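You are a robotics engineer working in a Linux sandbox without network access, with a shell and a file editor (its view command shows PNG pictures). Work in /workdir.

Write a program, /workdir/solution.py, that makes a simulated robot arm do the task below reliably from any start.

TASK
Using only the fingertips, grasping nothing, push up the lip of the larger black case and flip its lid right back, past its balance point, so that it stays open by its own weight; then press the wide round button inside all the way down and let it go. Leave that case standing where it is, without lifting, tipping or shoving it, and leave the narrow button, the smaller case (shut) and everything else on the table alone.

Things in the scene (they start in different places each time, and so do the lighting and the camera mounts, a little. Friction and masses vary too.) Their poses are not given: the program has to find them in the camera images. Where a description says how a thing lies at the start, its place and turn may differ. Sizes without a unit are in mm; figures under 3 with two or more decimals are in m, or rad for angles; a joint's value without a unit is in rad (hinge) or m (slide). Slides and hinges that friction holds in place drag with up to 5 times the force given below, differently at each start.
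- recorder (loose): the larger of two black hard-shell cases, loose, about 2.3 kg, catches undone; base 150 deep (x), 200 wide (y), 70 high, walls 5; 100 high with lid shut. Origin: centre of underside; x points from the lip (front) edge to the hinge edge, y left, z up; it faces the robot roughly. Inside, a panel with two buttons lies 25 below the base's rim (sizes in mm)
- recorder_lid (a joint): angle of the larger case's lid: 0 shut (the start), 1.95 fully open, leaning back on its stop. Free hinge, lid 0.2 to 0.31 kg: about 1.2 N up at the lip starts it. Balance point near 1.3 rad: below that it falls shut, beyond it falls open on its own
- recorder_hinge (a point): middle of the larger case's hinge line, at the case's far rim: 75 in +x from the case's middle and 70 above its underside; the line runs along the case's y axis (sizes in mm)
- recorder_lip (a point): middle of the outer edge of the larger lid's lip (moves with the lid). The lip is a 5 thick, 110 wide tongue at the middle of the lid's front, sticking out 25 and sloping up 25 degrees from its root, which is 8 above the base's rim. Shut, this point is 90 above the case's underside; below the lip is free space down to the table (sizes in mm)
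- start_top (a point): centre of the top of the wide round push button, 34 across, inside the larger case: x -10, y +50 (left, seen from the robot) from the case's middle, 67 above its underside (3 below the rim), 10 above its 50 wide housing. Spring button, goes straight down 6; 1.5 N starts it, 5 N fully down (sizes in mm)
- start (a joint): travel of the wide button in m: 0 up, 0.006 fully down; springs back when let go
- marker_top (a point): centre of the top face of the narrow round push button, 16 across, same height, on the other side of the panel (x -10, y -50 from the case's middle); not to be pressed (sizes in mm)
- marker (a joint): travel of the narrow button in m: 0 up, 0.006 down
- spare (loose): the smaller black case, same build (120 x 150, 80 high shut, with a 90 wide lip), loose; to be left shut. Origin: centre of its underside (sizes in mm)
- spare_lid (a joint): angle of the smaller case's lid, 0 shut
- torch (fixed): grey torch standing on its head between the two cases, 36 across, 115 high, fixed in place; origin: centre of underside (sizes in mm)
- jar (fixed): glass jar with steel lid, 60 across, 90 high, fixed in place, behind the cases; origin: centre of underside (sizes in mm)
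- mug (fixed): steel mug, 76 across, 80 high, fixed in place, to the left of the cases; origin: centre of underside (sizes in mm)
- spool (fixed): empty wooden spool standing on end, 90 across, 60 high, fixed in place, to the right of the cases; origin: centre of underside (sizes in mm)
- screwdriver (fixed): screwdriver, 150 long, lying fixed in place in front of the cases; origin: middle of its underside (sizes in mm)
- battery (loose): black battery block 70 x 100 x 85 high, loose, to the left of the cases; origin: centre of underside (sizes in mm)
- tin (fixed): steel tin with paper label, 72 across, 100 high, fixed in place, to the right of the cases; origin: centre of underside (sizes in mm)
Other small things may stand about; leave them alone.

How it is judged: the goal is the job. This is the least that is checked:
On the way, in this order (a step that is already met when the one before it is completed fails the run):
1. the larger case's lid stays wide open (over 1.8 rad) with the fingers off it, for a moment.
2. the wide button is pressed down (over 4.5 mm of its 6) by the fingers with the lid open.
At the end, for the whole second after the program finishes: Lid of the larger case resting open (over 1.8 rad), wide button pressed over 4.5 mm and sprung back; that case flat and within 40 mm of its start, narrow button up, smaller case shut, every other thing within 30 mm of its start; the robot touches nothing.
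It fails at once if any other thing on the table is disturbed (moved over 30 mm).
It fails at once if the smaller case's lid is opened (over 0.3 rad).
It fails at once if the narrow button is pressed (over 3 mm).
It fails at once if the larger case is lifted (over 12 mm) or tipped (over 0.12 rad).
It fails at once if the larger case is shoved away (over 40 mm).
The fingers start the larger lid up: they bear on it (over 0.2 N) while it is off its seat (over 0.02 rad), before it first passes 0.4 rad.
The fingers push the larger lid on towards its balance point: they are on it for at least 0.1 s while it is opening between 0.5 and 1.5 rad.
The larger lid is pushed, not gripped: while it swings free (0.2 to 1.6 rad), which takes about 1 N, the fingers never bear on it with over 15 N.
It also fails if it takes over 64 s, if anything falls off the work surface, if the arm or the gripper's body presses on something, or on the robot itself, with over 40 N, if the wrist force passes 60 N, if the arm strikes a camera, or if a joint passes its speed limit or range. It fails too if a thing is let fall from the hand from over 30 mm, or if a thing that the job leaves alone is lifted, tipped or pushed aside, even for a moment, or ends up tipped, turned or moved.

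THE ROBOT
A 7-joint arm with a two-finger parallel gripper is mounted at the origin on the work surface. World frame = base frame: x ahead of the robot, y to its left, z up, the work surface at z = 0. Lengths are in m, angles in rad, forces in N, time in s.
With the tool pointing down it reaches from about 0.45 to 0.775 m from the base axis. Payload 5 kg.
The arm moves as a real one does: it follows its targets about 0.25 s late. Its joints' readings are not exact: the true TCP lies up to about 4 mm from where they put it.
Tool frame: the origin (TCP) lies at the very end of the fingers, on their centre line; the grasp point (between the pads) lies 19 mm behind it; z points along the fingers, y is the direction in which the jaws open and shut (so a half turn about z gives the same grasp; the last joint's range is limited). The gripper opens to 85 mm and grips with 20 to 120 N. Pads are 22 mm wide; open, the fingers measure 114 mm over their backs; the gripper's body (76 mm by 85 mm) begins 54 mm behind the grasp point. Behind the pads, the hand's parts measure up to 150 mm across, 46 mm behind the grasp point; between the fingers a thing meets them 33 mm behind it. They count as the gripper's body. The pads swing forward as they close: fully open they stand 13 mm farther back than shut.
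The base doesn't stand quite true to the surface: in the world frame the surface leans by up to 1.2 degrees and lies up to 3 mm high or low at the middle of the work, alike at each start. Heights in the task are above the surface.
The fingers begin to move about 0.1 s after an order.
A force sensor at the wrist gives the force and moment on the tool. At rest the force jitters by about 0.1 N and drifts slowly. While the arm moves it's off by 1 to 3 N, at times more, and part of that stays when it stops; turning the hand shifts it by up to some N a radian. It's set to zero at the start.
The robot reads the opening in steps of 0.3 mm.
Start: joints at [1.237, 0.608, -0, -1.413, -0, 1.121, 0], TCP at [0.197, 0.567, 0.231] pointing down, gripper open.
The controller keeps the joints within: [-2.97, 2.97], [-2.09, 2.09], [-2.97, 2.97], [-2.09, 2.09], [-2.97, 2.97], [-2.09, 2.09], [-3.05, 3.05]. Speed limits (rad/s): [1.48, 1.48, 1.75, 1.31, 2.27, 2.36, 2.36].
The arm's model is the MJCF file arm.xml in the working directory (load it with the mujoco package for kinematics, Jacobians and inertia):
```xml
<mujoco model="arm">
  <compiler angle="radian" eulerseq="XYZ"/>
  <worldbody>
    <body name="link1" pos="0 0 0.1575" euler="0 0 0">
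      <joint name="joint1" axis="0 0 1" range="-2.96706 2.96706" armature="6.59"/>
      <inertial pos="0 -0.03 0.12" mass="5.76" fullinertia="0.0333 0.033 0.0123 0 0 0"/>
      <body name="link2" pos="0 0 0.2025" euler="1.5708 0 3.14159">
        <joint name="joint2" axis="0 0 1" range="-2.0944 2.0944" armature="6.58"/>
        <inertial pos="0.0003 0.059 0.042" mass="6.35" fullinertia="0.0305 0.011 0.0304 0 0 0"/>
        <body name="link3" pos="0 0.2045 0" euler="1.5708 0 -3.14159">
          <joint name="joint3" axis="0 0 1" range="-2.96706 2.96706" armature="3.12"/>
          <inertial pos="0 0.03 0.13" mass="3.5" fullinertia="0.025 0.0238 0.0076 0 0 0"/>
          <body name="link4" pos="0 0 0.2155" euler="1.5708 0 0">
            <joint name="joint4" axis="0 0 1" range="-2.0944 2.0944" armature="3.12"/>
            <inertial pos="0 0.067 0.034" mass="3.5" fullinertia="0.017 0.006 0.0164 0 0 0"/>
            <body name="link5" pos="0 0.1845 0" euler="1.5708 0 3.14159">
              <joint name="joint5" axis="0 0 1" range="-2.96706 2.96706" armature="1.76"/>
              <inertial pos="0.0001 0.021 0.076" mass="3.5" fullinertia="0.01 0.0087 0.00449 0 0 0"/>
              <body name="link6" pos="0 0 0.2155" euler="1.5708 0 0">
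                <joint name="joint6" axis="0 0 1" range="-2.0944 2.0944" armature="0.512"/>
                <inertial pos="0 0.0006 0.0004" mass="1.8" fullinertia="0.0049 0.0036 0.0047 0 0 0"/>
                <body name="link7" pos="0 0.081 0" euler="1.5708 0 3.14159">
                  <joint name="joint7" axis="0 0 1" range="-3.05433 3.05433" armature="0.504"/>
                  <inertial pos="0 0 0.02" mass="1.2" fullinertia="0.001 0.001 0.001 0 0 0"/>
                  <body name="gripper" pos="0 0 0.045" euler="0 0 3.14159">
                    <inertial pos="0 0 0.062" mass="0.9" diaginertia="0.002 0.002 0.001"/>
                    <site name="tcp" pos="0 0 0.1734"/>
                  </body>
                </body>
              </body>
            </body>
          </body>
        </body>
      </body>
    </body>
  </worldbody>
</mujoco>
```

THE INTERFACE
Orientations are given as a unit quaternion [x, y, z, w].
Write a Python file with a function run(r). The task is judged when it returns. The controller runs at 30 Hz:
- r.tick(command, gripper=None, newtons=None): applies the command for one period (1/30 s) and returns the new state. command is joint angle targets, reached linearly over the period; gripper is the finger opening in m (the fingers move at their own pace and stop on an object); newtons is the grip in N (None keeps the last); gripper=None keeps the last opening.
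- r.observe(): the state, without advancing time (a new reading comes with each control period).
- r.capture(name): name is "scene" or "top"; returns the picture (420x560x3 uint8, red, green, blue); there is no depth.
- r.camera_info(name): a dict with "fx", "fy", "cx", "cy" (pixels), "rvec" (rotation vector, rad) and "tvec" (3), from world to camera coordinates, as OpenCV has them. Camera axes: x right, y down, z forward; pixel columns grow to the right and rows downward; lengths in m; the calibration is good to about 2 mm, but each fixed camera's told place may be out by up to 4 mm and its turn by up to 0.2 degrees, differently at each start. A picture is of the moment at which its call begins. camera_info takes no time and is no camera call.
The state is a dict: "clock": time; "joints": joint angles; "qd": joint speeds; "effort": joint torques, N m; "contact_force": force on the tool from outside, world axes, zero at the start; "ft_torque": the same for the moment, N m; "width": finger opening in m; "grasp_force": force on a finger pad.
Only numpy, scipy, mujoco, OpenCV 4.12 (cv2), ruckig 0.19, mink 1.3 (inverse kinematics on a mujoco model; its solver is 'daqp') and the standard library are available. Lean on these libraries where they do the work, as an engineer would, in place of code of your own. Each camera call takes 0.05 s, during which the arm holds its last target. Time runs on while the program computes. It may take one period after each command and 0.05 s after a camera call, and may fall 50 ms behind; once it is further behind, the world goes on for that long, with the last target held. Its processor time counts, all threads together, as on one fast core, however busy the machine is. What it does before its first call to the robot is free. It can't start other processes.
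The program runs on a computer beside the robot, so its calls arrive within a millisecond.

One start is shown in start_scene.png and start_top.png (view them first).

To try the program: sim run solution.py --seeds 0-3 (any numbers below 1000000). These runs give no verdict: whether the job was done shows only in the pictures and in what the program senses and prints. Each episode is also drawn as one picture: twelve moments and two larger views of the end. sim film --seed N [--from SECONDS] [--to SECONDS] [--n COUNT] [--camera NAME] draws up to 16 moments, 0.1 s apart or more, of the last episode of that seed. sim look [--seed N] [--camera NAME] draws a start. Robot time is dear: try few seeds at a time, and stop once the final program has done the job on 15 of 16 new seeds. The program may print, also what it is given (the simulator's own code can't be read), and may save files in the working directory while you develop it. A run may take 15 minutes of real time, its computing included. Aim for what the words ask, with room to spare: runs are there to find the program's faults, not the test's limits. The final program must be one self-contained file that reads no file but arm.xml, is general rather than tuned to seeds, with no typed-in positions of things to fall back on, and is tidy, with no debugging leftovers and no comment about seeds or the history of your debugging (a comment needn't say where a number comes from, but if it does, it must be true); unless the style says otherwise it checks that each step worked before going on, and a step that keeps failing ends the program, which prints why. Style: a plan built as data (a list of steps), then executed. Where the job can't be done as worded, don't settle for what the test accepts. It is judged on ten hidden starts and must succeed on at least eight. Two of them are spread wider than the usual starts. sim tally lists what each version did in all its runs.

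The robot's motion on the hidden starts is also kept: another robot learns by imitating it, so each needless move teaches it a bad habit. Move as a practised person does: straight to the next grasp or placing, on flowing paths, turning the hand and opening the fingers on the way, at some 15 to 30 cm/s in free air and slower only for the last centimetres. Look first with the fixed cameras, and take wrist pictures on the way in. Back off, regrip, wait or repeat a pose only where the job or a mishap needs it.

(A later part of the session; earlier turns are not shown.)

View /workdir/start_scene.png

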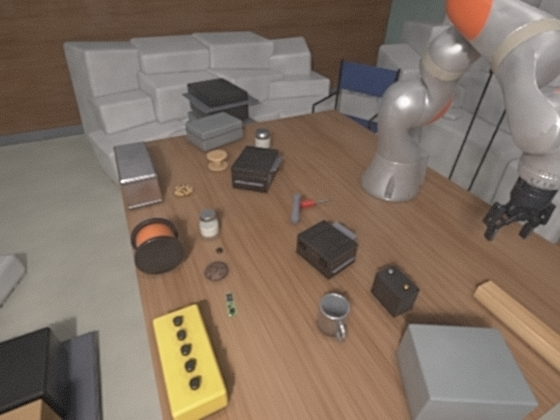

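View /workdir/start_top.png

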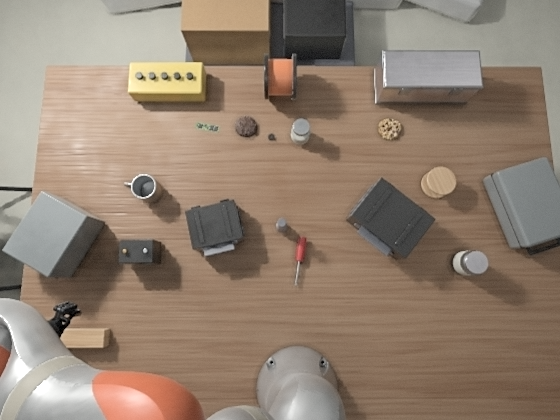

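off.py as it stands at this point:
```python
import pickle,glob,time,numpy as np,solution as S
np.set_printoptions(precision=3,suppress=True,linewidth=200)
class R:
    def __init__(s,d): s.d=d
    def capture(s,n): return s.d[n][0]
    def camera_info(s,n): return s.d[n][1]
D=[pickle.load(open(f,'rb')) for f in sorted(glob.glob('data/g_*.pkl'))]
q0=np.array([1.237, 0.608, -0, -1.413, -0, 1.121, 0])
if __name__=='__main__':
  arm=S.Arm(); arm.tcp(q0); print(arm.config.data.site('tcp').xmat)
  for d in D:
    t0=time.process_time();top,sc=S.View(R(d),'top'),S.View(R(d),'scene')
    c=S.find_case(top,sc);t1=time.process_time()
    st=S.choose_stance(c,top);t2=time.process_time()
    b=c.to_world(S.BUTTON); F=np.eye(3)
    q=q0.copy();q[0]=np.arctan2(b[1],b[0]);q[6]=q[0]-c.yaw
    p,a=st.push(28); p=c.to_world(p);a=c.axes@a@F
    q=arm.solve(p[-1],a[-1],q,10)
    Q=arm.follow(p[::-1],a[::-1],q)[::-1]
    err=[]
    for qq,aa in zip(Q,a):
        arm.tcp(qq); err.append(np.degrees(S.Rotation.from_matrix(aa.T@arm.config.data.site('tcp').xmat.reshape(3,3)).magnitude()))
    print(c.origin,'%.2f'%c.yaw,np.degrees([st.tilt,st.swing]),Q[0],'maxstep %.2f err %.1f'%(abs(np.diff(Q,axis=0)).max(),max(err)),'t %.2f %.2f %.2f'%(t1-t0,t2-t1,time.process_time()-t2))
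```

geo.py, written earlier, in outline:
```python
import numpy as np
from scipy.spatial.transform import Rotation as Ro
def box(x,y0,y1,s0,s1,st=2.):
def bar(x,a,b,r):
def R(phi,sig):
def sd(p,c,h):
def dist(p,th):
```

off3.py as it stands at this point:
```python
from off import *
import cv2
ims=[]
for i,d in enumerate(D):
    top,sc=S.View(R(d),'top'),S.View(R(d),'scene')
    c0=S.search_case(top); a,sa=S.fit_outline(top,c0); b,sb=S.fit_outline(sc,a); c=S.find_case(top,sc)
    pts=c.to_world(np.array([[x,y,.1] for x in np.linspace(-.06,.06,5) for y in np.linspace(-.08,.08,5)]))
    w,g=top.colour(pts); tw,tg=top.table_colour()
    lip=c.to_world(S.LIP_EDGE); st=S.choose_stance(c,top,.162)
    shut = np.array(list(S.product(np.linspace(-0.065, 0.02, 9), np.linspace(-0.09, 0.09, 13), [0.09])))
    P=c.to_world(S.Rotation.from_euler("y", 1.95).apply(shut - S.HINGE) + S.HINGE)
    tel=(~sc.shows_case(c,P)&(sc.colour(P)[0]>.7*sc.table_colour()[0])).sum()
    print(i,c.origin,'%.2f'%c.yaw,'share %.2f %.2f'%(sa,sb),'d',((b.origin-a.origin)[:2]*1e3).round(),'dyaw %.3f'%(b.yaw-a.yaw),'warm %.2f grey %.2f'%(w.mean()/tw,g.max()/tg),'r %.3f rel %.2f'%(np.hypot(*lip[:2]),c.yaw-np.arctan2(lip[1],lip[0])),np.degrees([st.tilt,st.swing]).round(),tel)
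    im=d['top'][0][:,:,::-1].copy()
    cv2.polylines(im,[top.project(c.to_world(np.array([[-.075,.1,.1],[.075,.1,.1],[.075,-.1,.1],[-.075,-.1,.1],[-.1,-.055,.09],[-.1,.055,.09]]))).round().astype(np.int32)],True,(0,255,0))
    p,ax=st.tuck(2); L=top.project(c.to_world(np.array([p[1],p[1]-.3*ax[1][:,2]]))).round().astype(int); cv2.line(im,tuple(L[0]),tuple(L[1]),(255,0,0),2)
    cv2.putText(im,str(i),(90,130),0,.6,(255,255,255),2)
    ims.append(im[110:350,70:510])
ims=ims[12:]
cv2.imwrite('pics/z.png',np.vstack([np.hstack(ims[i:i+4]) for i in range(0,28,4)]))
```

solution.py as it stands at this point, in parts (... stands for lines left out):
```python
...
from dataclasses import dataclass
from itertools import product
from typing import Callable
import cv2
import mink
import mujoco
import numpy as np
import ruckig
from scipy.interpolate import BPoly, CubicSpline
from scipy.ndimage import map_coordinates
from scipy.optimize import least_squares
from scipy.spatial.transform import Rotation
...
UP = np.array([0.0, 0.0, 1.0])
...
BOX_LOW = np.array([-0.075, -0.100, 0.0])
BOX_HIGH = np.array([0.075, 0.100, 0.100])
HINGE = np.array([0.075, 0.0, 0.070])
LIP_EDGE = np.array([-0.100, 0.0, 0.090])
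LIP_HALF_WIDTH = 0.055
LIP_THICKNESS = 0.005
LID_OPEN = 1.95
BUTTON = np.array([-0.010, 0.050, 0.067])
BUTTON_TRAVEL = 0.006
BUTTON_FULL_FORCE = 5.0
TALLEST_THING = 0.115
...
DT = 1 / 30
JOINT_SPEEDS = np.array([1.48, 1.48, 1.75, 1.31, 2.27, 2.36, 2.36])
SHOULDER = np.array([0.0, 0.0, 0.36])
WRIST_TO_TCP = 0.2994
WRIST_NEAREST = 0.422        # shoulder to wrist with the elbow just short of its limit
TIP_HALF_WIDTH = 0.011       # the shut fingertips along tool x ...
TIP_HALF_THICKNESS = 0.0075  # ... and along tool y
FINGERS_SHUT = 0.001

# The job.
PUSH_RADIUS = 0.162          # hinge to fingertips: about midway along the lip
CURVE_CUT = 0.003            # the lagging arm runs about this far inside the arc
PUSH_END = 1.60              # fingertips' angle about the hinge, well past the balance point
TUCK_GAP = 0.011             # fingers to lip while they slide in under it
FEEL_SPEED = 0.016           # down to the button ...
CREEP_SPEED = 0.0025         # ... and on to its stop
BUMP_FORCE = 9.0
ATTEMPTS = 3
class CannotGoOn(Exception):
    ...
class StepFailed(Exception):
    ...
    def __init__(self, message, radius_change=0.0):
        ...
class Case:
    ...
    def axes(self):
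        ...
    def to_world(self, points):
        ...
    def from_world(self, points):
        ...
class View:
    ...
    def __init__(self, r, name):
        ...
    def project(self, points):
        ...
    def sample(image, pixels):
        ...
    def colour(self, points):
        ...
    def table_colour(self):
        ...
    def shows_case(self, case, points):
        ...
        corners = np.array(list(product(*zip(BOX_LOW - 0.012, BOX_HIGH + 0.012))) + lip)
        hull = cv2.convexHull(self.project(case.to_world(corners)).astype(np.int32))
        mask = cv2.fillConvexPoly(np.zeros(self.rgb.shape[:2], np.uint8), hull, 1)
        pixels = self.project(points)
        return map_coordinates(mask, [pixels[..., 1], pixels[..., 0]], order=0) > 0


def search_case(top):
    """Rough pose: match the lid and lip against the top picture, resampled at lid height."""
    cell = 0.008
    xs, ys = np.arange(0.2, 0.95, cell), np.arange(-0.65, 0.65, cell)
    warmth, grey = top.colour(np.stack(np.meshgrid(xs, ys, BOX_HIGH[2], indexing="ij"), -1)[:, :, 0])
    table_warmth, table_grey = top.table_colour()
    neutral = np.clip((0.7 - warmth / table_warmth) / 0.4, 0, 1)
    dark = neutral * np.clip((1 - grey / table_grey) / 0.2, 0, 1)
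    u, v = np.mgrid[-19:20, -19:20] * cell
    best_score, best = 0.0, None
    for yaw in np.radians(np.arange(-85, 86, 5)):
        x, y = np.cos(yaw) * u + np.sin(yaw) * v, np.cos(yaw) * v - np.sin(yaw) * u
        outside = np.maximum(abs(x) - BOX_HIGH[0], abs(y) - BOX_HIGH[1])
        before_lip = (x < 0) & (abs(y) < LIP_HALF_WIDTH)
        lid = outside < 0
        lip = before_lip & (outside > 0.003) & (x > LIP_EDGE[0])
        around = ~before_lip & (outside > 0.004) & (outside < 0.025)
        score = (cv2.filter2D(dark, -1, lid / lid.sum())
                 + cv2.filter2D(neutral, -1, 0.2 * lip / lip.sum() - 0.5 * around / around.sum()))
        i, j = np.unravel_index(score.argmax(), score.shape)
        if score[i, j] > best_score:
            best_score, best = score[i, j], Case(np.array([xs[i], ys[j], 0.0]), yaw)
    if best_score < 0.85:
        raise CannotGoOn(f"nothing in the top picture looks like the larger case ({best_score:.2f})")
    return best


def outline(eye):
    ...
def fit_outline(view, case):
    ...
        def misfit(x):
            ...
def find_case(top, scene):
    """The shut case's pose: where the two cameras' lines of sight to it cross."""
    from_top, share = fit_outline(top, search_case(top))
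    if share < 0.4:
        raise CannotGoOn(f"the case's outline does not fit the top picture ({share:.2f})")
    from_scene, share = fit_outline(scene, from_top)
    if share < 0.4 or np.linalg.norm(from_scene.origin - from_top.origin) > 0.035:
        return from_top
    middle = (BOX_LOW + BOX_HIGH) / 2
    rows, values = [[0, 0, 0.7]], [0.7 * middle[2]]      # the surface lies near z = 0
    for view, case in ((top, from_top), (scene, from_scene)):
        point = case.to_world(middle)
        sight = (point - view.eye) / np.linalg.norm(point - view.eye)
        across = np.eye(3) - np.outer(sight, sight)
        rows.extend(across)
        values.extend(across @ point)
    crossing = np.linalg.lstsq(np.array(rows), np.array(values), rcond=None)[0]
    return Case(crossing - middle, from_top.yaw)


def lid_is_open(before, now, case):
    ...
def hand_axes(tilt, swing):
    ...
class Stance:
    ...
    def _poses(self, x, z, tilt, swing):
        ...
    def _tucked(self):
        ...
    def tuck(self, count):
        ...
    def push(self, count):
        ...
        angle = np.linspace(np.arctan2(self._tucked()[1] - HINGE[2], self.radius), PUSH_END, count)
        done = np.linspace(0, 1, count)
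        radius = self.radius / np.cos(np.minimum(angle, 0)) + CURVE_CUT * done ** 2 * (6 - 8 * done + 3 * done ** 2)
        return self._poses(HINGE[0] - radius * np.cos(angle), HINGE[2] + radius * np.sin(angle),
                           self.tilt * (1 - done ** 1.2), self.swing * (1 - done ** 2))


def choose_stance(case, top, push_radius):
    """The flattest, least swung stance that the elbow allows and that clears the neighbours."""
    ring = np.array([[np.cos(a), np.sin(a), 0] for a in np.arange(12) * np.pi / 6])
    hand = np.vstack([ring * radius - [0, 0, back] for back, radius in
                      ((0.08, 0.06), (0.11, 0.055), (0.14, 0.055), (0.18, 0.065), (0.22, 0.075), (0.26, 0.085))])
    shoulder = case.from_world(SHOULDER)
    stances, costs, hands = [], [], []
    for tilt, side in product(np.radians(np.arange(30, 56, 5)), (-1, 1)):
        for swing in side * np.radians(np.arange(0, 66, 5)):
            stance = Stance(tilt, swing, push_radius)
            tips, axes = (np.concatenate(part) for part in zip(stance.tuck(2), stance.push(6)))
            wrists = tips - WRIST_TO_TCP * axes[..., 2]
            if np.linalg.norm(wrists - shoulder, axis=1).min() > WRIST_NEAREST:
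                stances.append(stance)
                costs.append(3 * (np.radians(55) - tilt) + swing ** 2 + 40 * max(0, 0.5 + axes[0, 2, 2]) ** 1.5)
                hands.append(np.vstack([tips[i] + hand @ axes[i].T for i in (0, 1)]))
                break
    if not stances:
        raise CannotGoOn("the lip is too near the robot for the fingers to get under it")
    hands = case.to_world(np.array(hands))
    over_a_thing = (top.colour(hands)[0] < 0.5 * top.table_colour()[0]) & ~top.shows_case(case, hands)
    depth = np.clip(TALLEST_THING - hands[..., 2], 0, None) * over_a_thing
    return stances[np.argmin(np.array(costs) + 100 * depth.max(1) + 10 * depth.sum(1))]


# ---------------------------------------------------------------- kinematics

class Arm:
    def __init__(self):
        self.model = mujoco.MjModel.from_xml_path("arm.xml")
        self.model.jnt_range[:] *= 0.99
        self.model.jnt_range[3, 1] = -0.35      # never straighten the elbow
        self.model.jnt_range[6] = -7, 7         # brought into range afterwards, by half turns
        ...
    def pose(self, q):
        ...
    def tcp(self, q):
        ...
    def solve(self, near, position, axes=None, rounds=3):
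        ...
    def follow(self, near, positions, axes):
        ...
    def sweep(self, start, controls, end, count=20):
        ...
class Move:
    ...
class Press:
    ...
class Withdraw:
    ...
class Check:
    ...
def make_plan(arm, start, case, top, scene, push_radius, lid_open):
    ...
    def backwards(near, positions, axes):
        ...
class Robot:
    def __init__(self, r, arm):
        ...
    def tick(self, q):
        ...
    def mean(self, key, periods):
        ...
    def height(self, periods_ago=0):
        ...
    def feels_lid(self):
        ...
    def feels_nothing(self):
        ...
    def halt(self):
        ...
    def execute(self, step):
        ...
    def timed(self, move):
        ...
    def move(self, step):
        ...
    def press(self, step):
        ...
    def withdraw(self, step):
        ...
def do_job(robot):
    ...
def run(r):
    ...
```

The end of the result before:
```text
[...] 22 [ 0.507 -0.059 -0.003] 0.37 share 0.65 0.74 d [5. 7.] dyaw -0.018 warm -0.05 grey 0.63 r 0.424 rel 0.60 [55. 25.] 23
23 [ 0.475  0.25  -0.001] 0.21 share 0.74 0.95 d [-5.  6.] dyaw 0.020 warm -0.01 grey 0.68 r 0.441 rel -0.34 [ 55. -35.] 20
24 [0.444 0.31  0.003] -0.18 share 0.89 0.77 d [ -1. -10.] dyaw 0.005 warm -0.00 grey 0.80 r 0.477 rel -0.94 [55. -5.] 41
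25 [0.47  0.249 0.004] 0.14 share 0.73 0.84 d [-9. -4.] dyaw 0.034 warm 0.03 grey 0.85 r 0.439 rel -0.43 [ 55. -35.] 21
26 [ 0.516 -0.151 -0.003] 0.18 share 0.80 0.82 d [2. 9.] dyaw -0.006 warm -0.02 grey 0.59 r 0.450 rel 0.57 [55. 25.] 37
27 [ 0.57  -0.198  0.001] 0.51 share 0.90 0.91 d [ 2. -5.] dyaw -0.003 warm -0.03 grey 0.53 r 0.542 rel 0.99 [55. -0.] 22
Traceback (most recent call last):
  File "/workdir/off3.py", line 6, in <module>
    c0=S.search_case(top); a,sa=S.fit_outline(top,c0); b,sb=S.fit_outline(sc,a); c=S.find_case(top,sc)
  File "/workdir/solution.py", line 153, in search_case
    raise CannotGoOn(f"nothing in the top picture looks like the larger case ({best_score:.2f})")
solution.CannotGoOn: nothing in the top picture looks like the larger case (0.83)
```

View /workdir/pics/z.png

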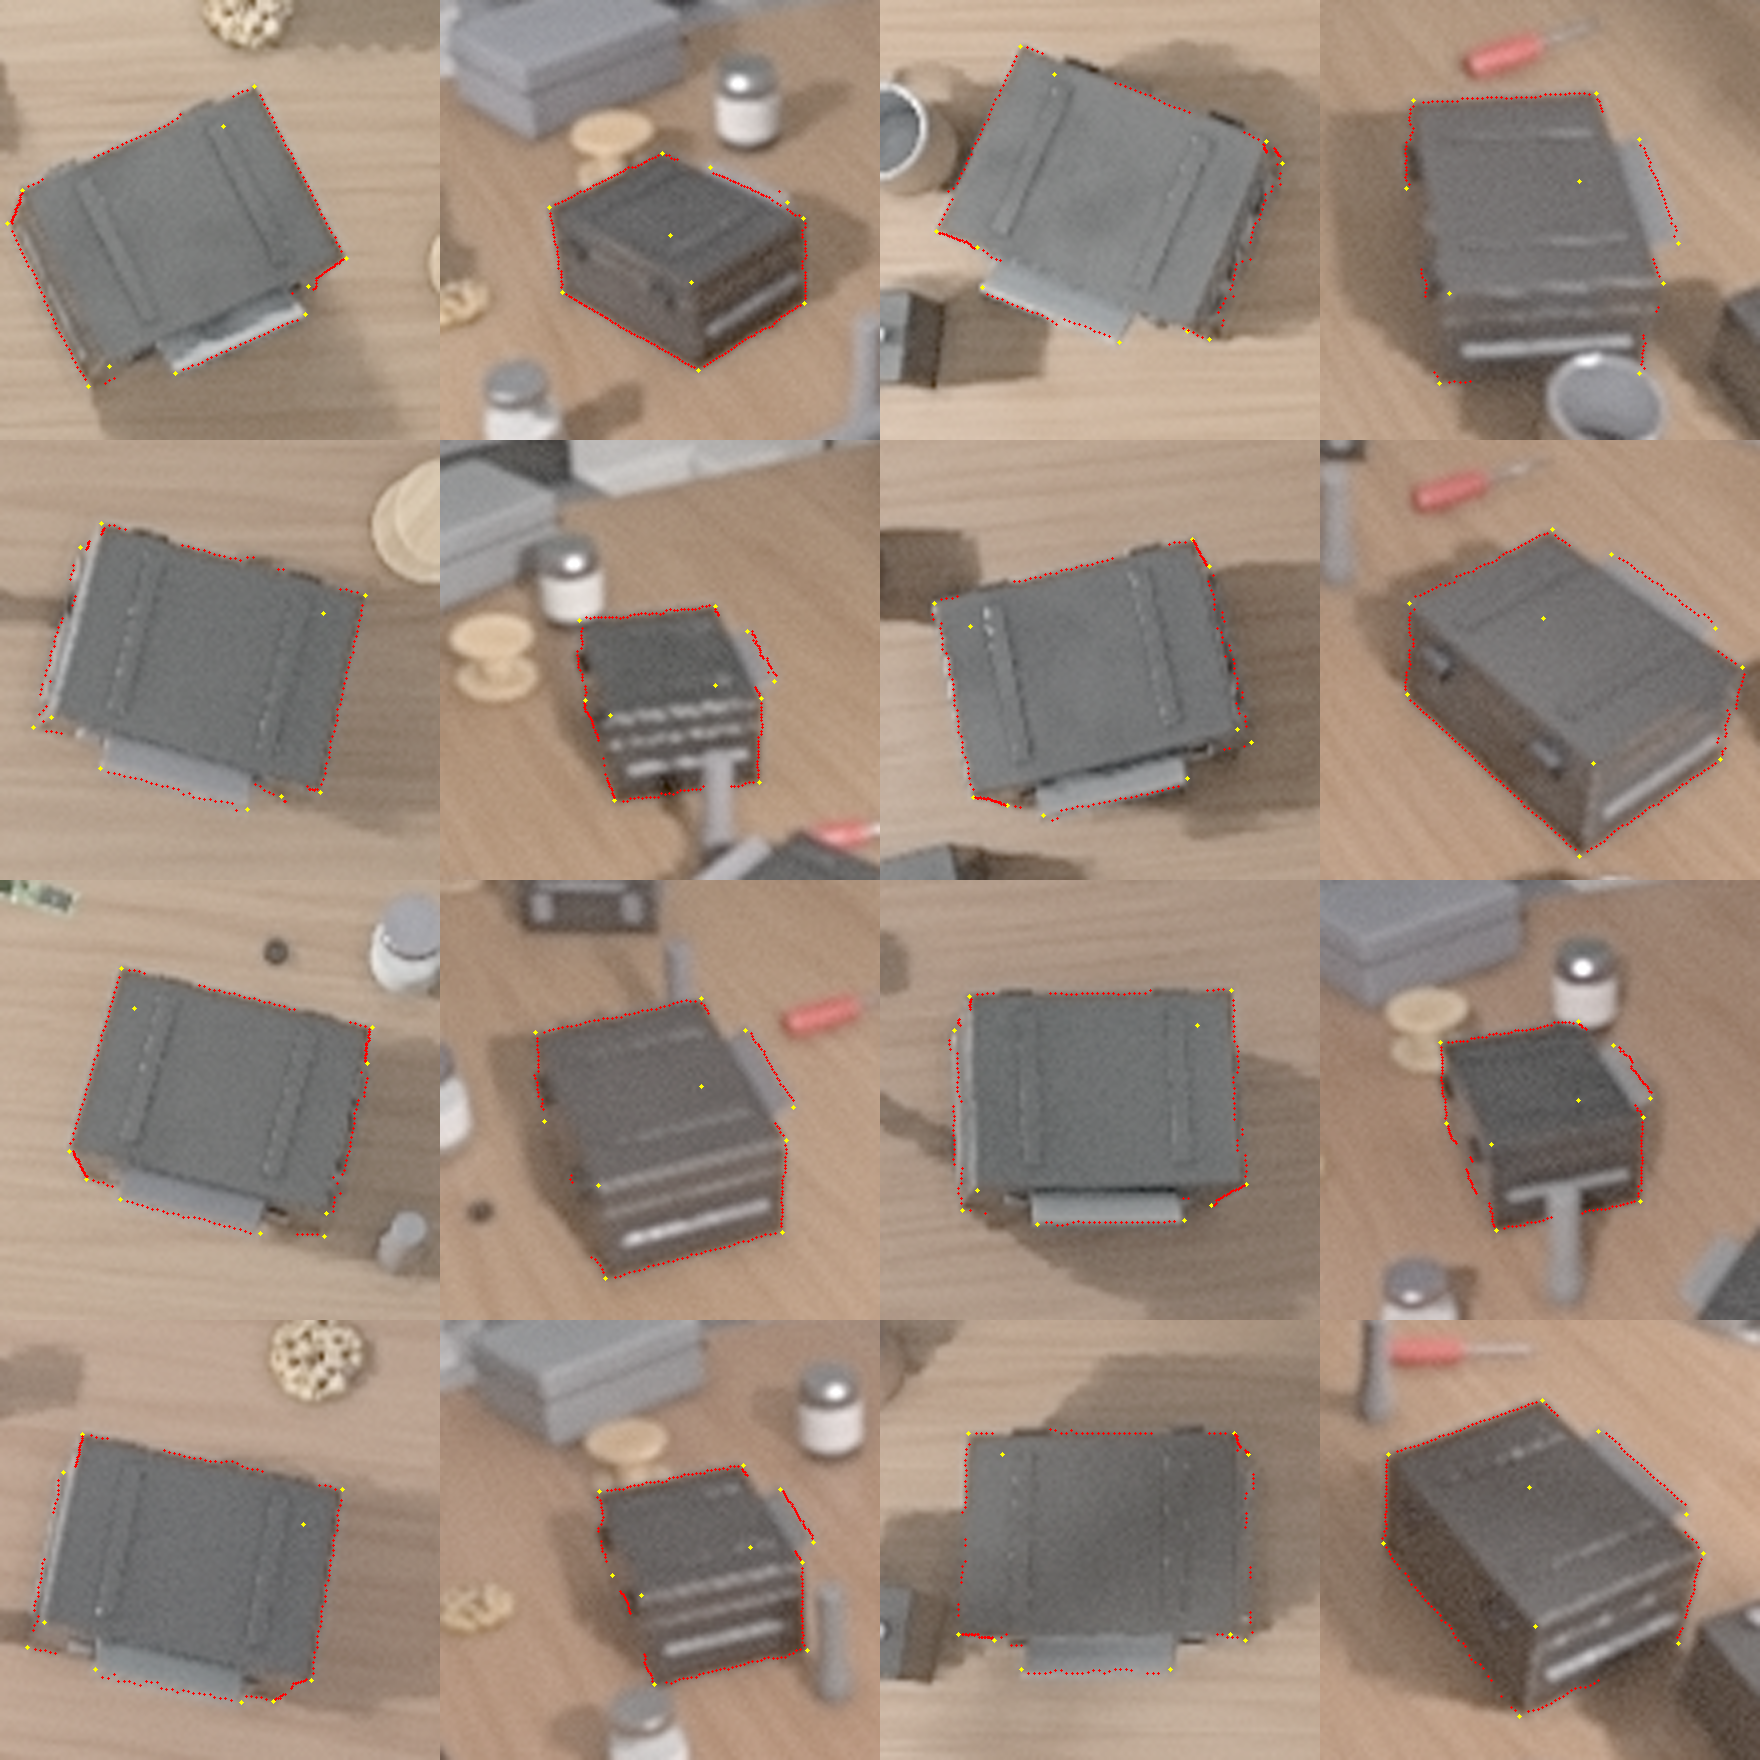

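```bash
cd /workdir; python - <<'E'
from off import *
import cv2
ims=[]
for i in(28,17,25):
    v=S.View(R(D[i]),'top'); b=v.soft; w=(b[...,0]-b[...,2])/(b.sum(2)+15); print(v.table_colour())
    ims.append(np.hstack([D[i]['top'][0][:,:,::-1],cv2.cvtColor(np.clip(w/v.table_colour()[0]*160+30,0,255).astype(np.uint8),cv2.COLOR_GRAY2BGR),D[i]['scene'][0][:,:,::-1]]))
cv2.imwrite('pics/z.png',np.vstack(ims))
E
```

View /workdir/pics/z.png

```text
[np.float32(0.11259982), np.float32(133.51004)]
[np.float32(0.11845965), np.float32(118.70243)]
[np.float32(0.1173766), np.float32(124.33515)]
```

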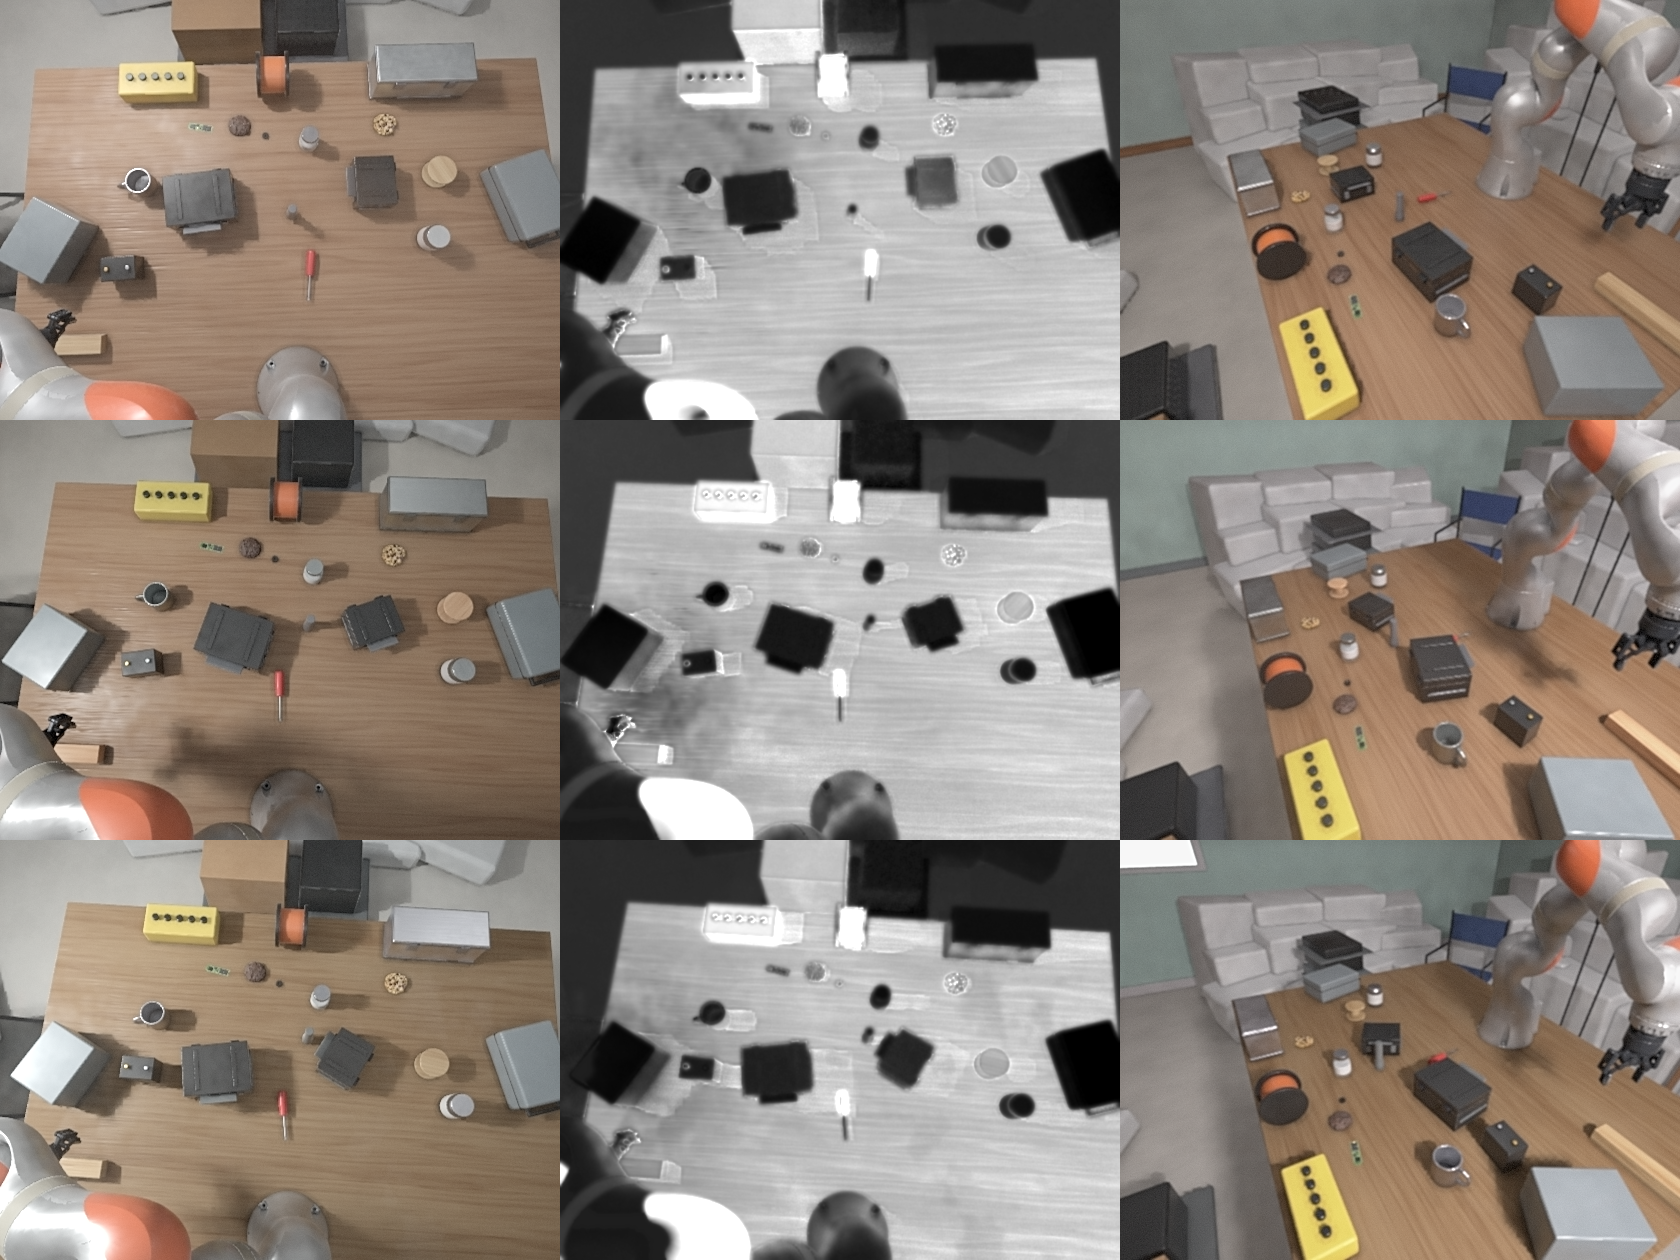

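```bash
cd /workdir; python - <<'E'
s=open('solution.py').read()
i=s.index('def search_case');j=s.index('    u, v = np.mgrid')
s=s[:i]+'''def search_case(top, scene):
    """Rough pose: match the lid and lip against the pictures, resampled at lid height.

    Glare can lighten the lid from above, so its darkness is judged in the scene picture.
    """
    cell = 0.008
    xs, ys = np.arange(0.25, 0.9, cell), np.arange(-0.6, 0.6, cell)
    grid = np.stack(np.meshgrid(xs, ys, BOX_HIGH[2], indexing="ij"), -1)[:, :, 0]
    neutral = np.clip((0.8 - top.colour(grid)[0] / top.table_colour()[0]) / 0.35, 0, 1)
    dark = np.clip((1.05 - scene.colour(grid)[1] / scene.table_colour()[1]) / 0.25, 0, 1)
    lid_like = neutral * (0.6 + 0.4 * dark)
'''+s[j:]
s=s.replace("cv2.filter2D(dark,","cv2.filter2D(lid_like,").replace("search_case(top))","search_case(top, scene))")
s=s.replace("best_score < 0.85","best_score < 0.75").replace("nothing in the top picture looks","nothing in the pictures looks")
s=s.replace("[[0, 0, 0.7]], [0.7 * middle[2]]      #","[UP], [middle[2]]       #")
open('solution.py','w').write(s)
E
sed -i 's/S.search_case(top)/S.search_case(top,sc)/' off3.py; python off3.py | tail -12
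python - <<'E'
from off import *
src=open('solution.py').read().replace("        if score[i, j] > best_score:","        ALL.append((score,xs,ys,yaw))\n        if score[i, j] > best_score:")
import types,sys; M=types.ModuleType('m'); sys.modules['m']=M; exec(src,M.__dict__)
o=[]
for d in D:
    M.ALL=[]; c=M.search_case(M.View(R(d),'top'),M.View(R(d),'scene'))
    far=np.hypot(M.ALL[0][1][:,None]-c.origin[0],M.ALL[0][2][None]-c.origin[1])>.1
    o.append((max(a[0].max() for a in M.ALL),max(a[0][far].max() for a in M.ALL),max(a[0].max() for a in M.ALL if abs(a[3]-c.yaw)>.8)))
print(np.array(o).T)
E
```

View /workdir/pics/z.png

```text
28 [0.563 0.279 0.   ] 0.10 share 0.86 0.90 d [-1. -1.] dyaw 0.006 warm 0.02 grey 1.12 r 0.536 rel -0.43 [ 55. -20.] 30
29 [0.528 0.212 0.001] -0.21 share 0.84 0.79 d [-3. -3.] dyaw 0.002 warm -0.01 grey 0.67 r 0.489 rel -0.70 [ 55. -15.] 33
30 [ 0.565 -0.159 -0.001] -0.16 share 0.78 0.74 d [3. 4.] dyaw 0.009 warm 0.01 grey 0.56 r 0.488 rel 0.14 [50. 40.] 110
31 [0.581 0.153 0.003] -0.42 share 0.68 0.80 d [-5. -9.] dyaw 0.006 warm -0.08 grey 0.66 r 0.526 rel -0.79 [55. -5.] 117
32 [ 0.587  0.14  -0.   ] -0.10 share 0.91 0.66 d [-1.  3.] dyaw -0.007 warm -0.03 grey 0.69 r 0.509 rel -0.39 [ 55. -25.] 29
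33 [ 0.439  0.309 -0.001] 0.33 share 0.75 0.81 d [0. 6.] dyaw 0.037 warm 0.14 grey 0.78 r 0.442 rel -0.35 [ 55. -35.] 10
34 [ 0.587 -0.147  0.001] -0.32 share 0.93 0.83 d [-4. -1.] dyaw 0.002 warm -0.03 grey 0.63 r 0.505 rel -0.09 [ 50. -40.] 113
35 [ 0.479  0.25  -0.001] -0.35 share 0.84 0.78 d [4. 2.] dyaw 0.006 warm 0.12 grey 0.84 r 0.479 rel -0.99 [55. -5.] 111
36 [ 0.485 -0.24  -0.   ] 0.00 share 0.84 0.76 d [-7.  7.] dyaw -0.022 warm -0.04 grey 0.54 r 0.454 rel 0.56 [55. 25.] 44
37 [ 0.388  0.326 -0.   ] 0.18 share 0.80 0.73 d [-5.  4.] dyaw 0.010 warm -0.01 grey 0.82 r 0.423 rel -0.64 [ 55. -25.] 11
38 [0.467 0.253 0.001] -0.43 share 0.74 0.68 d [-0. -6.] dyaw -0.003 warm 0.07 grey 0.89 r 0.478 rel -1.09 [55. -0.] 93
39 [0.55  0.194 0.002] 0.38 share 0.85 0.88 d [-6. -2.] dyaw 0.011 warm 0.05 grey 0.81 r 0.483 rel 0.05 [45. 45.] 16
[[1.124 1.125 1.153 1.142 1.166 1.137 1.159 1.106 1.128 1.148 1.14  1.136 1.154 1.117 1.14  1.14  1.126 1.151 1.119 1.132 1.141 1.143 1.136 1.142 1.142 1.153 1.149 1.142 1.085 1.151 1.164 1.147
  1.162 1.131 1.17  1.135 1.121 1.114 1.119 1.128]
 [0.788 0.75  0.744 0.77  0.773 0.767 0.749 0.734 0.745 0.803 0.791 0.778 0.76  0.74  0.799 0.749 0.754 0.792 0.789 0.746 0.785 0.735 0.746 0.751 0.779 0.776 0.773 0.72  0.692 0.783 0.778 0.812
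  0.786 0.726 0.78  0.759 0.752 0.772 0.745 0.742]
 [0.974 0.996 0.995 0.978 0.991 0.978 0.997 0.952 0.984 0.975 0.982 1.009 0.99  0.96  0.986 0.985 0.986 1.004 0.984 0.996 0.992 0.985 0.96  0.971 0.972 0.991 0.982 0.994 0.968 0.984 0.996 1.02
  0.977 0.958 1.003 0.976 0.978 0.967 0.969 1.011]]
```

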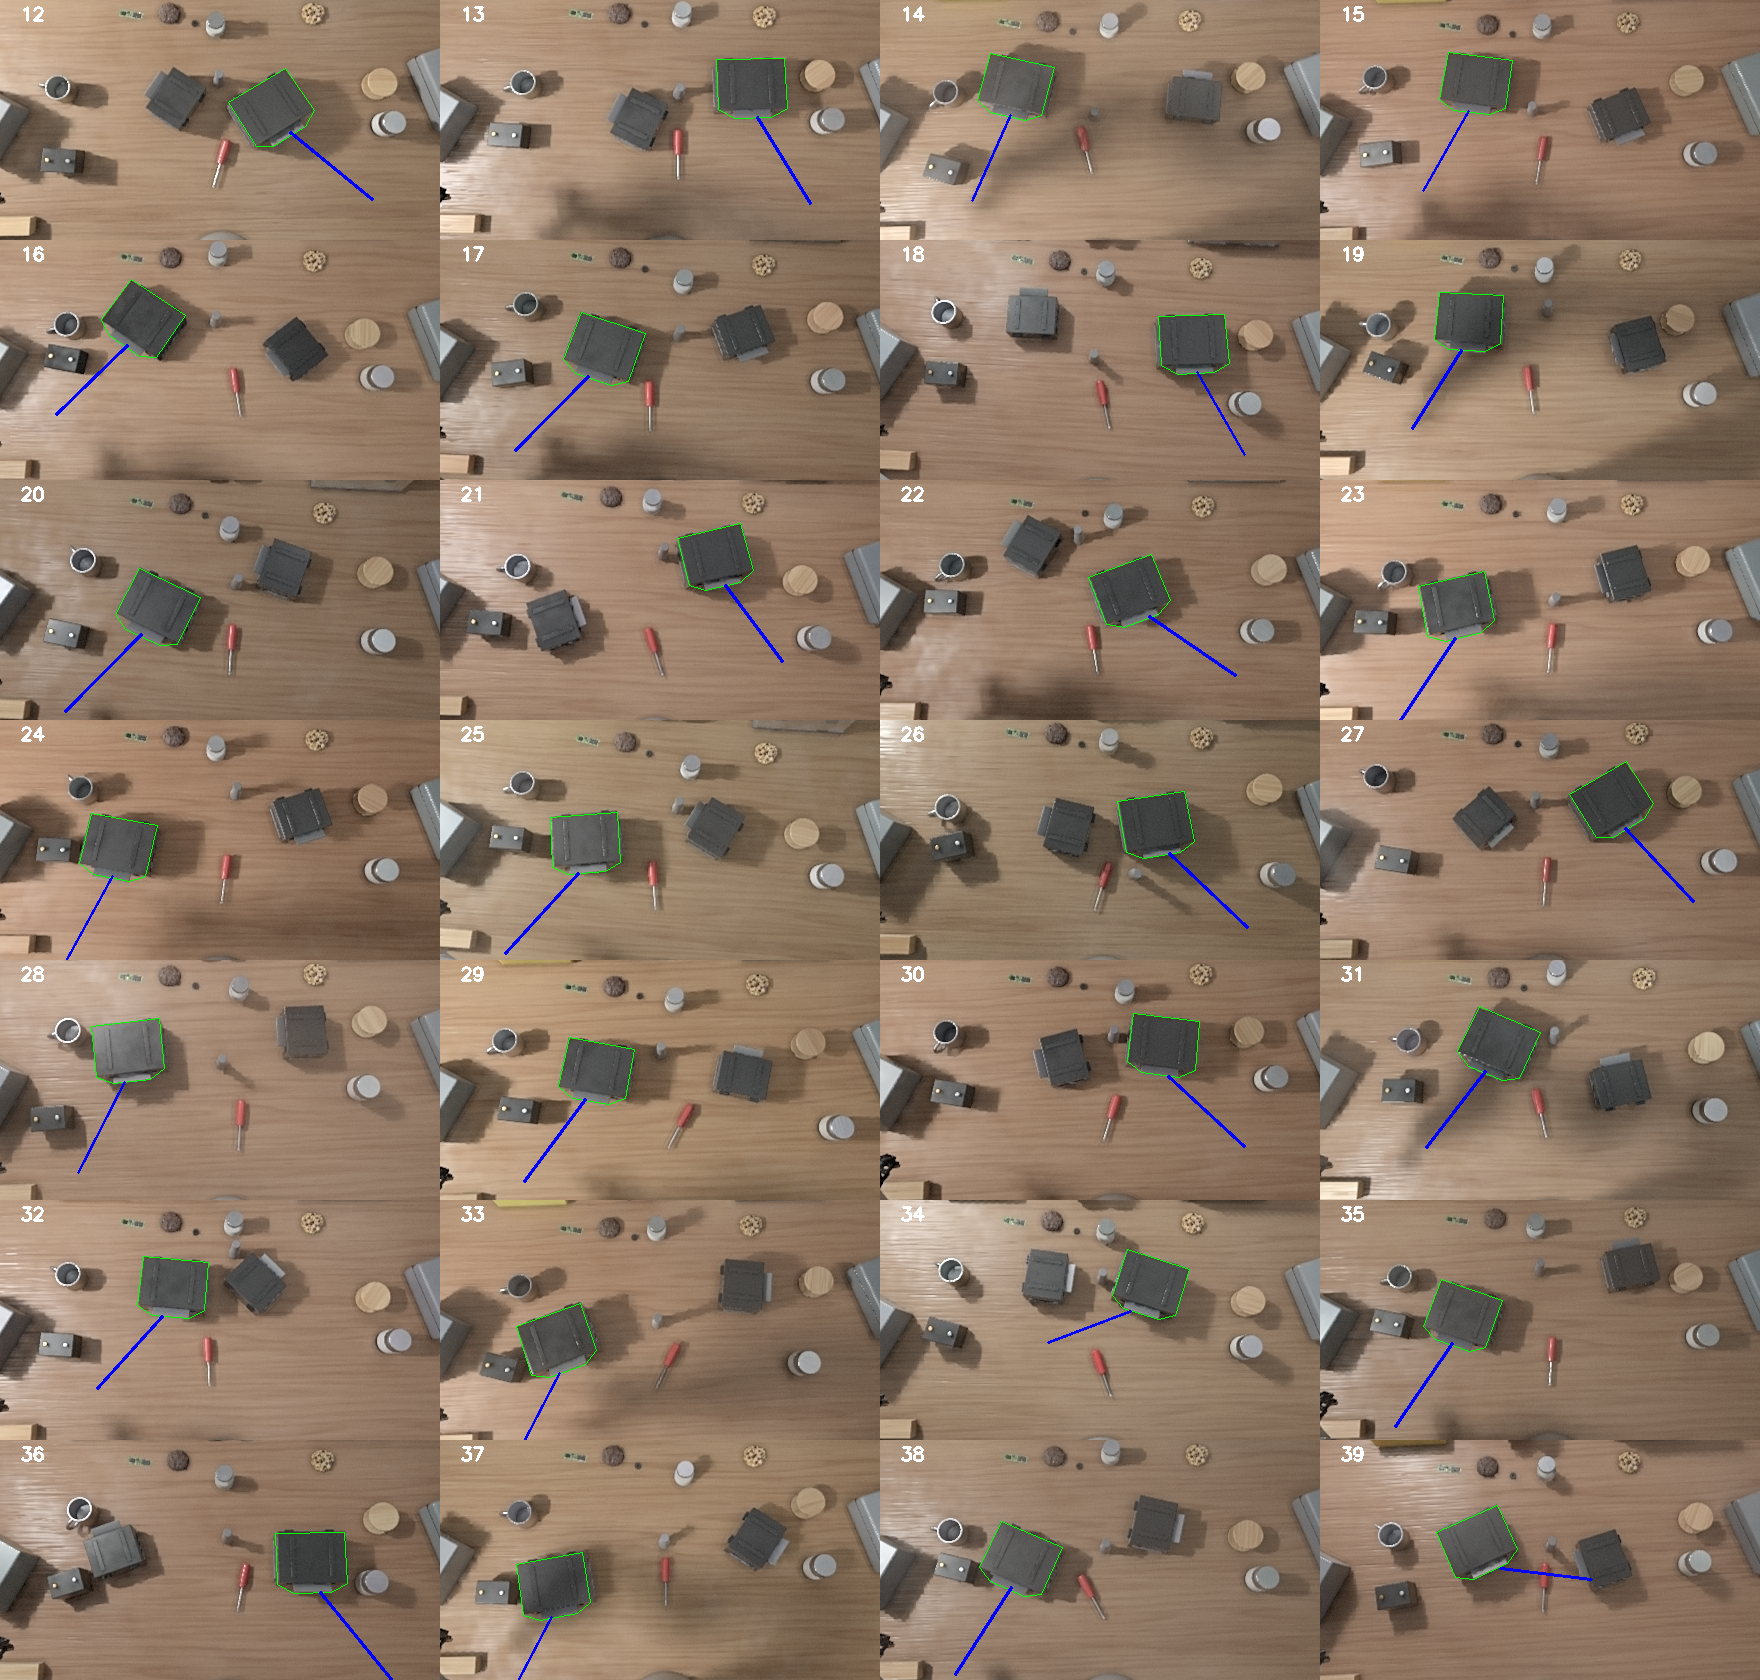

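```bash
cd /workdir; python - <<'E'
s=open('solution.py').read()
s=s.replace("best_score < 0.75","best_score < 0.85")
i=s.index('def choose_stance');j=s.index('# ---------------------------------------------------------------- kinematics')
s=s[:i]+'''def choose_stance(case, top, push_radius):
    """The flattest, least swung stance that the elbow allows and that clears the neighbours.

    Anything that is not table in the top picture is taken to be as tall as the tallest thing.
    """
    ring = np.array([[np.cos(a), np.sin(a), 0] for a in np.arange(12) * np.pi / 6])
    hand = np.vstack([ring * radius - back * UP for back, radius in HAND_ENVELOPE])
    shoulder = case.from_world(SHOULDER)
    stances, costs, hands = [], [], []
    for tilt, swing in product(np.radians(np.arange(30, 56, 5)), np.radians(np.arange(-65, 66, 5))):
        stance = Stance(tilt, swing, push_radius)
        tips, axes = (np.concatenate(part) for part in zip(stance.tuck(2), stance.push(6)))
        if np.linalg.norm(tips - WRIST_TO_TCP * axes[..., 2] - shoulder, axis=1).min() < WRIST_NEAREST:
            continue
        too_low = max(0.0, 0.5 - np.cos(tilt) * np.cos(swing))
        coming_down = 2 * tips[0] - tips[1] + 0.02 * UP
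        stances.append(stance)
        costs.append(swing ** 2 - 3 * tilt + 40 * too_low ** 1.5)
        hands.append(np.vstack([tip + hand @ axes[0].T for tip in (coming_down, tips[0], tips[1])]))
    if not stances:
        raise CannotGoOn("the lip is too near the robot for the fingers to get under it")
    hands = case.to_world(np.array(hands))
    over_a_thing = (top.colour(hands)[0] < 0.5 * top.table_colour()[0]) & ~top.shows_case(case, hands)
    depth = np.clip(TALLEST_THING - hands[..., 2], 0, None) * over_a_thing
    return stances[np.argmin(np.array(costs) + 30 * depth.max(1) + 5 * depth.sum(1))]


'''+s[j:]
s=s.replace("FINGERS_SHUT = 0.001\n","""FINGERS_SHUT = 0.001
HAND_ENVELOPE = (            # distance behind the TCP, and a generous radius there
    (0.02, 0.025), (0.05, 0.045), (0.08, 0.06), (0.11, 0.06), (0.14, 0.055),
    (0.18, 0.065), (0.22, 0.075), (0.26, 0.085))
""")
open('solution.py','w').write(s)
E
python off3.py | awk '{print $1, $(NF-6),$(NF-4),$(NF-3),$(NF-2),$(NF-1)}' | paste - - - -
cat > off4.py <<'E'
from off import *
import geo
class Fake:
    def observe(s): return {'joints':q0}
class Bare:
    def colour(s,p): return np.ones(p.shape[:-1]),0
    def table_colour(s): return 1,1
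    def shows_case(s,c,p): return np.zeros(p.shape[:-1],bool)
rng=np.random.default_rng(1); arm=S.Arm(); rows=[]
for n in range(220):
    r=rng.uniform(.46,.72); b=rng.uniform(-.75,.75); yaw=rng.uniform(-.95,.95)
    c=S.Case(np.array([r*np.cos(b),r*np.sin(b),0]),yaw); lip=c.to_world(S.LIP_EDGE); rl=np.hypot(*lip[:2]); rel=yaw-np.arctan2(lip[1],lip[0])
    tag='r %.2f b %.2f yaw %.2f rl %.3f rel %.2f'%(r,b,yaw,rl,rel)
    rb=S.Robot(Fake(),arm)
    try: P=S.make_plan(arm,q0,c,Bare(),None,.162,False); st=S.choose_stance(c,Bare(),.162)
    except S.CannotGoOn as e: print(tag,e); continue
    M=[m for m in P if isinstance(m,S.Move)]; T=[rb.timed(m) for m in M]; Q=np.vstack([q0]+T); ends=np.cumsum([len(t) for t in T])
    v=np.diff(Q,axis=0)*30; a=np.diff(v,axis=0)*30
    A=[q0]*4
    for q in Q: A.append(A[-1]+(q-A[-1])*.22)
    A=np.array(A[1:]); ps=[arm.pose(q) for q in A]
    p,ax=st.push(28); Qp=np.vstack([M[2].path,M[3].path[1:]])
    oe=[np.degrees(np.arccos(min(1,arm.pose(q)[1][:,2]@(c.axes@x)[:,2]))) for q,x in zip(Qp,ax)]
    clr=1e9; rho=[]; low=1
    for k,(t,X) in enumerate(ps):
        t=c.from_world(t)*1e3; X=c.axes.T@X
        if ends[0]-25<k<ends[1]+3:
            pts=np.vstack([geo.pad[::7],geo.link[::5],geo.fol[::9],geo.body[::3]])@X.T+t
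            clr=min(clr,min(d.min() for d in geo.dist(pts,0)))
        if ends[2]<k<ends[3]+8:
            pts=np.array([[x,y,0] for x in(-11,11) for y in(-7.5,7.5)])@X.T+t
            rho.append(np.hypot(pts[:,0]-75,pts[:,2]-70).min())
        if k<ends[0] and np.hypot(t[0]+130,t[1])>90: low=min(low,t[2]/1e3)
    row=[(abs(v)/S.JOINT_SPEEDS).max(),abs(a).max(),max(oe[:10]),max(oe),clr,min(rho),max(rho),low,len(Q)/30,(abs(Q)/[2.97,2.09,2.97,2.09,2.97,2.09,3.05]).max(),min(np.hypot(*t[:2]) for t,_ in ps),abs(Q[:,2]).max()]
    rows.append(row)
    if row[0]>.8 or row[1]>15 or row[2]>4 or row[3]>10 or clr<6 or row[5]<159 or row[6]>166 or row[8]>12: print(tag,np.degrees([st.tilt,st.swing]),np.array(row))
print('v a oe0 oe clr rhomin rhomax low T lim rmin q3');print(np.percentile(rows,[0,50,100],axis=0))
E
python off4.py
```

```text
0 r rel 0.86 [50. 15.]	1 r rel -1.04 [55. 0.]	2 r rel 0.26 [45. 40.]	3 0.492 -0.45 [ 45. -20.]
4 0.545 -0.38 [ 55. -20.]	5 r rel 0.35 [45. 25.]	6 r rel 0.25 [55. 25.]	7 0.459 -0.61 [ 45. -25.]
8 r rel 0.85 [55. 15.]	9 0.463 -0.10 [ 40. -45.]	10 0.505 -0.60 [ 55. -25.]	11 0.536 -1.28 [ 55. -10.]
12 r rel 0.98 [55. 30.]	13 r rel 0.51 [55. 25.]	14 0.557 -0.75 [ 50. -10.]	15 0.548 -0.55 [ 55. -15.]
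16 r rel -1.11 [55. 10.]	17 0.466 -0.78 [ 55. -20.]	18 r rel 0.63 [45. 10.]	19 0.536 -0.47 [ 55. -15.]
20 0.439 -0.95 [ 55. -10.]	21 r rel 0.62 [55. 20.]	22 r rel 0.60 [45. 35.]	23 0.442 -0.34 [ 55. -35.]
24 0.476 -0.94 [ 55. -10.]	25 0.439 -0.43 [ 55. -35.]	26 r rel 0.56 [45. 25.]	27 r rel 0.99 [50. 15.]
28 0.536 -0.43 [ 50. -20.]	29 0.489 -0.70 [ 55. -25.]	30 r rel 0.14 [45. 40.]	31 0.526 -0.79 [ 50. -10.]
32 0.509 -0.39 [ 55. -25.]	33 0.442 -0.35 [ 55. -35.]	34 0.505 -0.09 [ 50. -40.]	35 0.479 -0.99 [ 55. -15.]
36 r rel 0.56 [55. 25.]	37 0.423 -0.64 [ 55. -35.]	38 0.478 -1.09 [ 55. -10.]	39 r rel 0.05 [45. 45.]
r 0.47 b 0.04 yaw -0.08 rl 0.371 rel -0.15 [ 30. -50.] [  0.522   7.093   0.034   0.217   4.806 161.906 164.389   0.203   7.567   0.993   0.341   0.024]
r 0.67 b 0.58 yaw 0.30 rl 0.579 rel -0.32 [ 55. -15.] [  0.644  17.173   0.252   0.549  10.795 161.868 164.96    0.224   7.633   0.993   0.536   0.049]
r 0.47 b -0.49 yaw -0.59 rl 0.373 rel -0.12 [ 35. -55.] [  0.554   6.526   0.032   0.215   5.208 161.913 164.369   0.198   8.2     0.992   0.32    0.044]
r 0.48 b -0.67 yaw -0.55 rl 0.378 rel 0.16 [30. 50.] [  0.597   6.633   0.034   0.216   4.807 161.908 164.431   0.214   9.2     0.995   0.299   0.046]
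r 0.50 b -0.09 yaw -0.12 rl 0.402 rel -0.03 [ 35. -55.] [  0.561   6.07    0.036   0.165   5.189 161.905 164.381   0.204   7.867   0.993   0.357   0.031]
r 0.49 b -0.19 yaw -0.08 rl 0.386 rel 0.13 [30. 50.] [  0.589   6.484   0.035   0.203   4.801 161.905 164.434   0.218   8.6     0.993   0.34    0.031]
r 0.47 b -0.50 yaw -0.36 rl 0.367 rel 0.18 [30. 50.] [  0.597   6.829   0.032   0.235   4.806 161.91  164.427   0.215   9.      0.992   0.306   0.044]
r 0.52 b -0.22 yaw -0.22 rl 0.417 rel 0.00 [ 35. -55.] [  0.566   5.822   0.039   0.137   5.186 161.903 164.392   0.199   8.033   0.993   0.363   0.039]
v a oe0 oe clr rhomin rhomax low T lim rmin q3
[[  0.432   2.75    0.023   0.067   4.801 161.604 164.369   0.188   6.167   0.676   0.299   0.011]
 [  0.585   5.88    0.076   0.186  10.8   161.917 164.633   0.209   8.333   0.993   0.43    0.029]
 [  0.652  17.173   0.61    1.441  10.863 162.079 165.122   0.227  10.3     0.995   0.6     0.095]]
```

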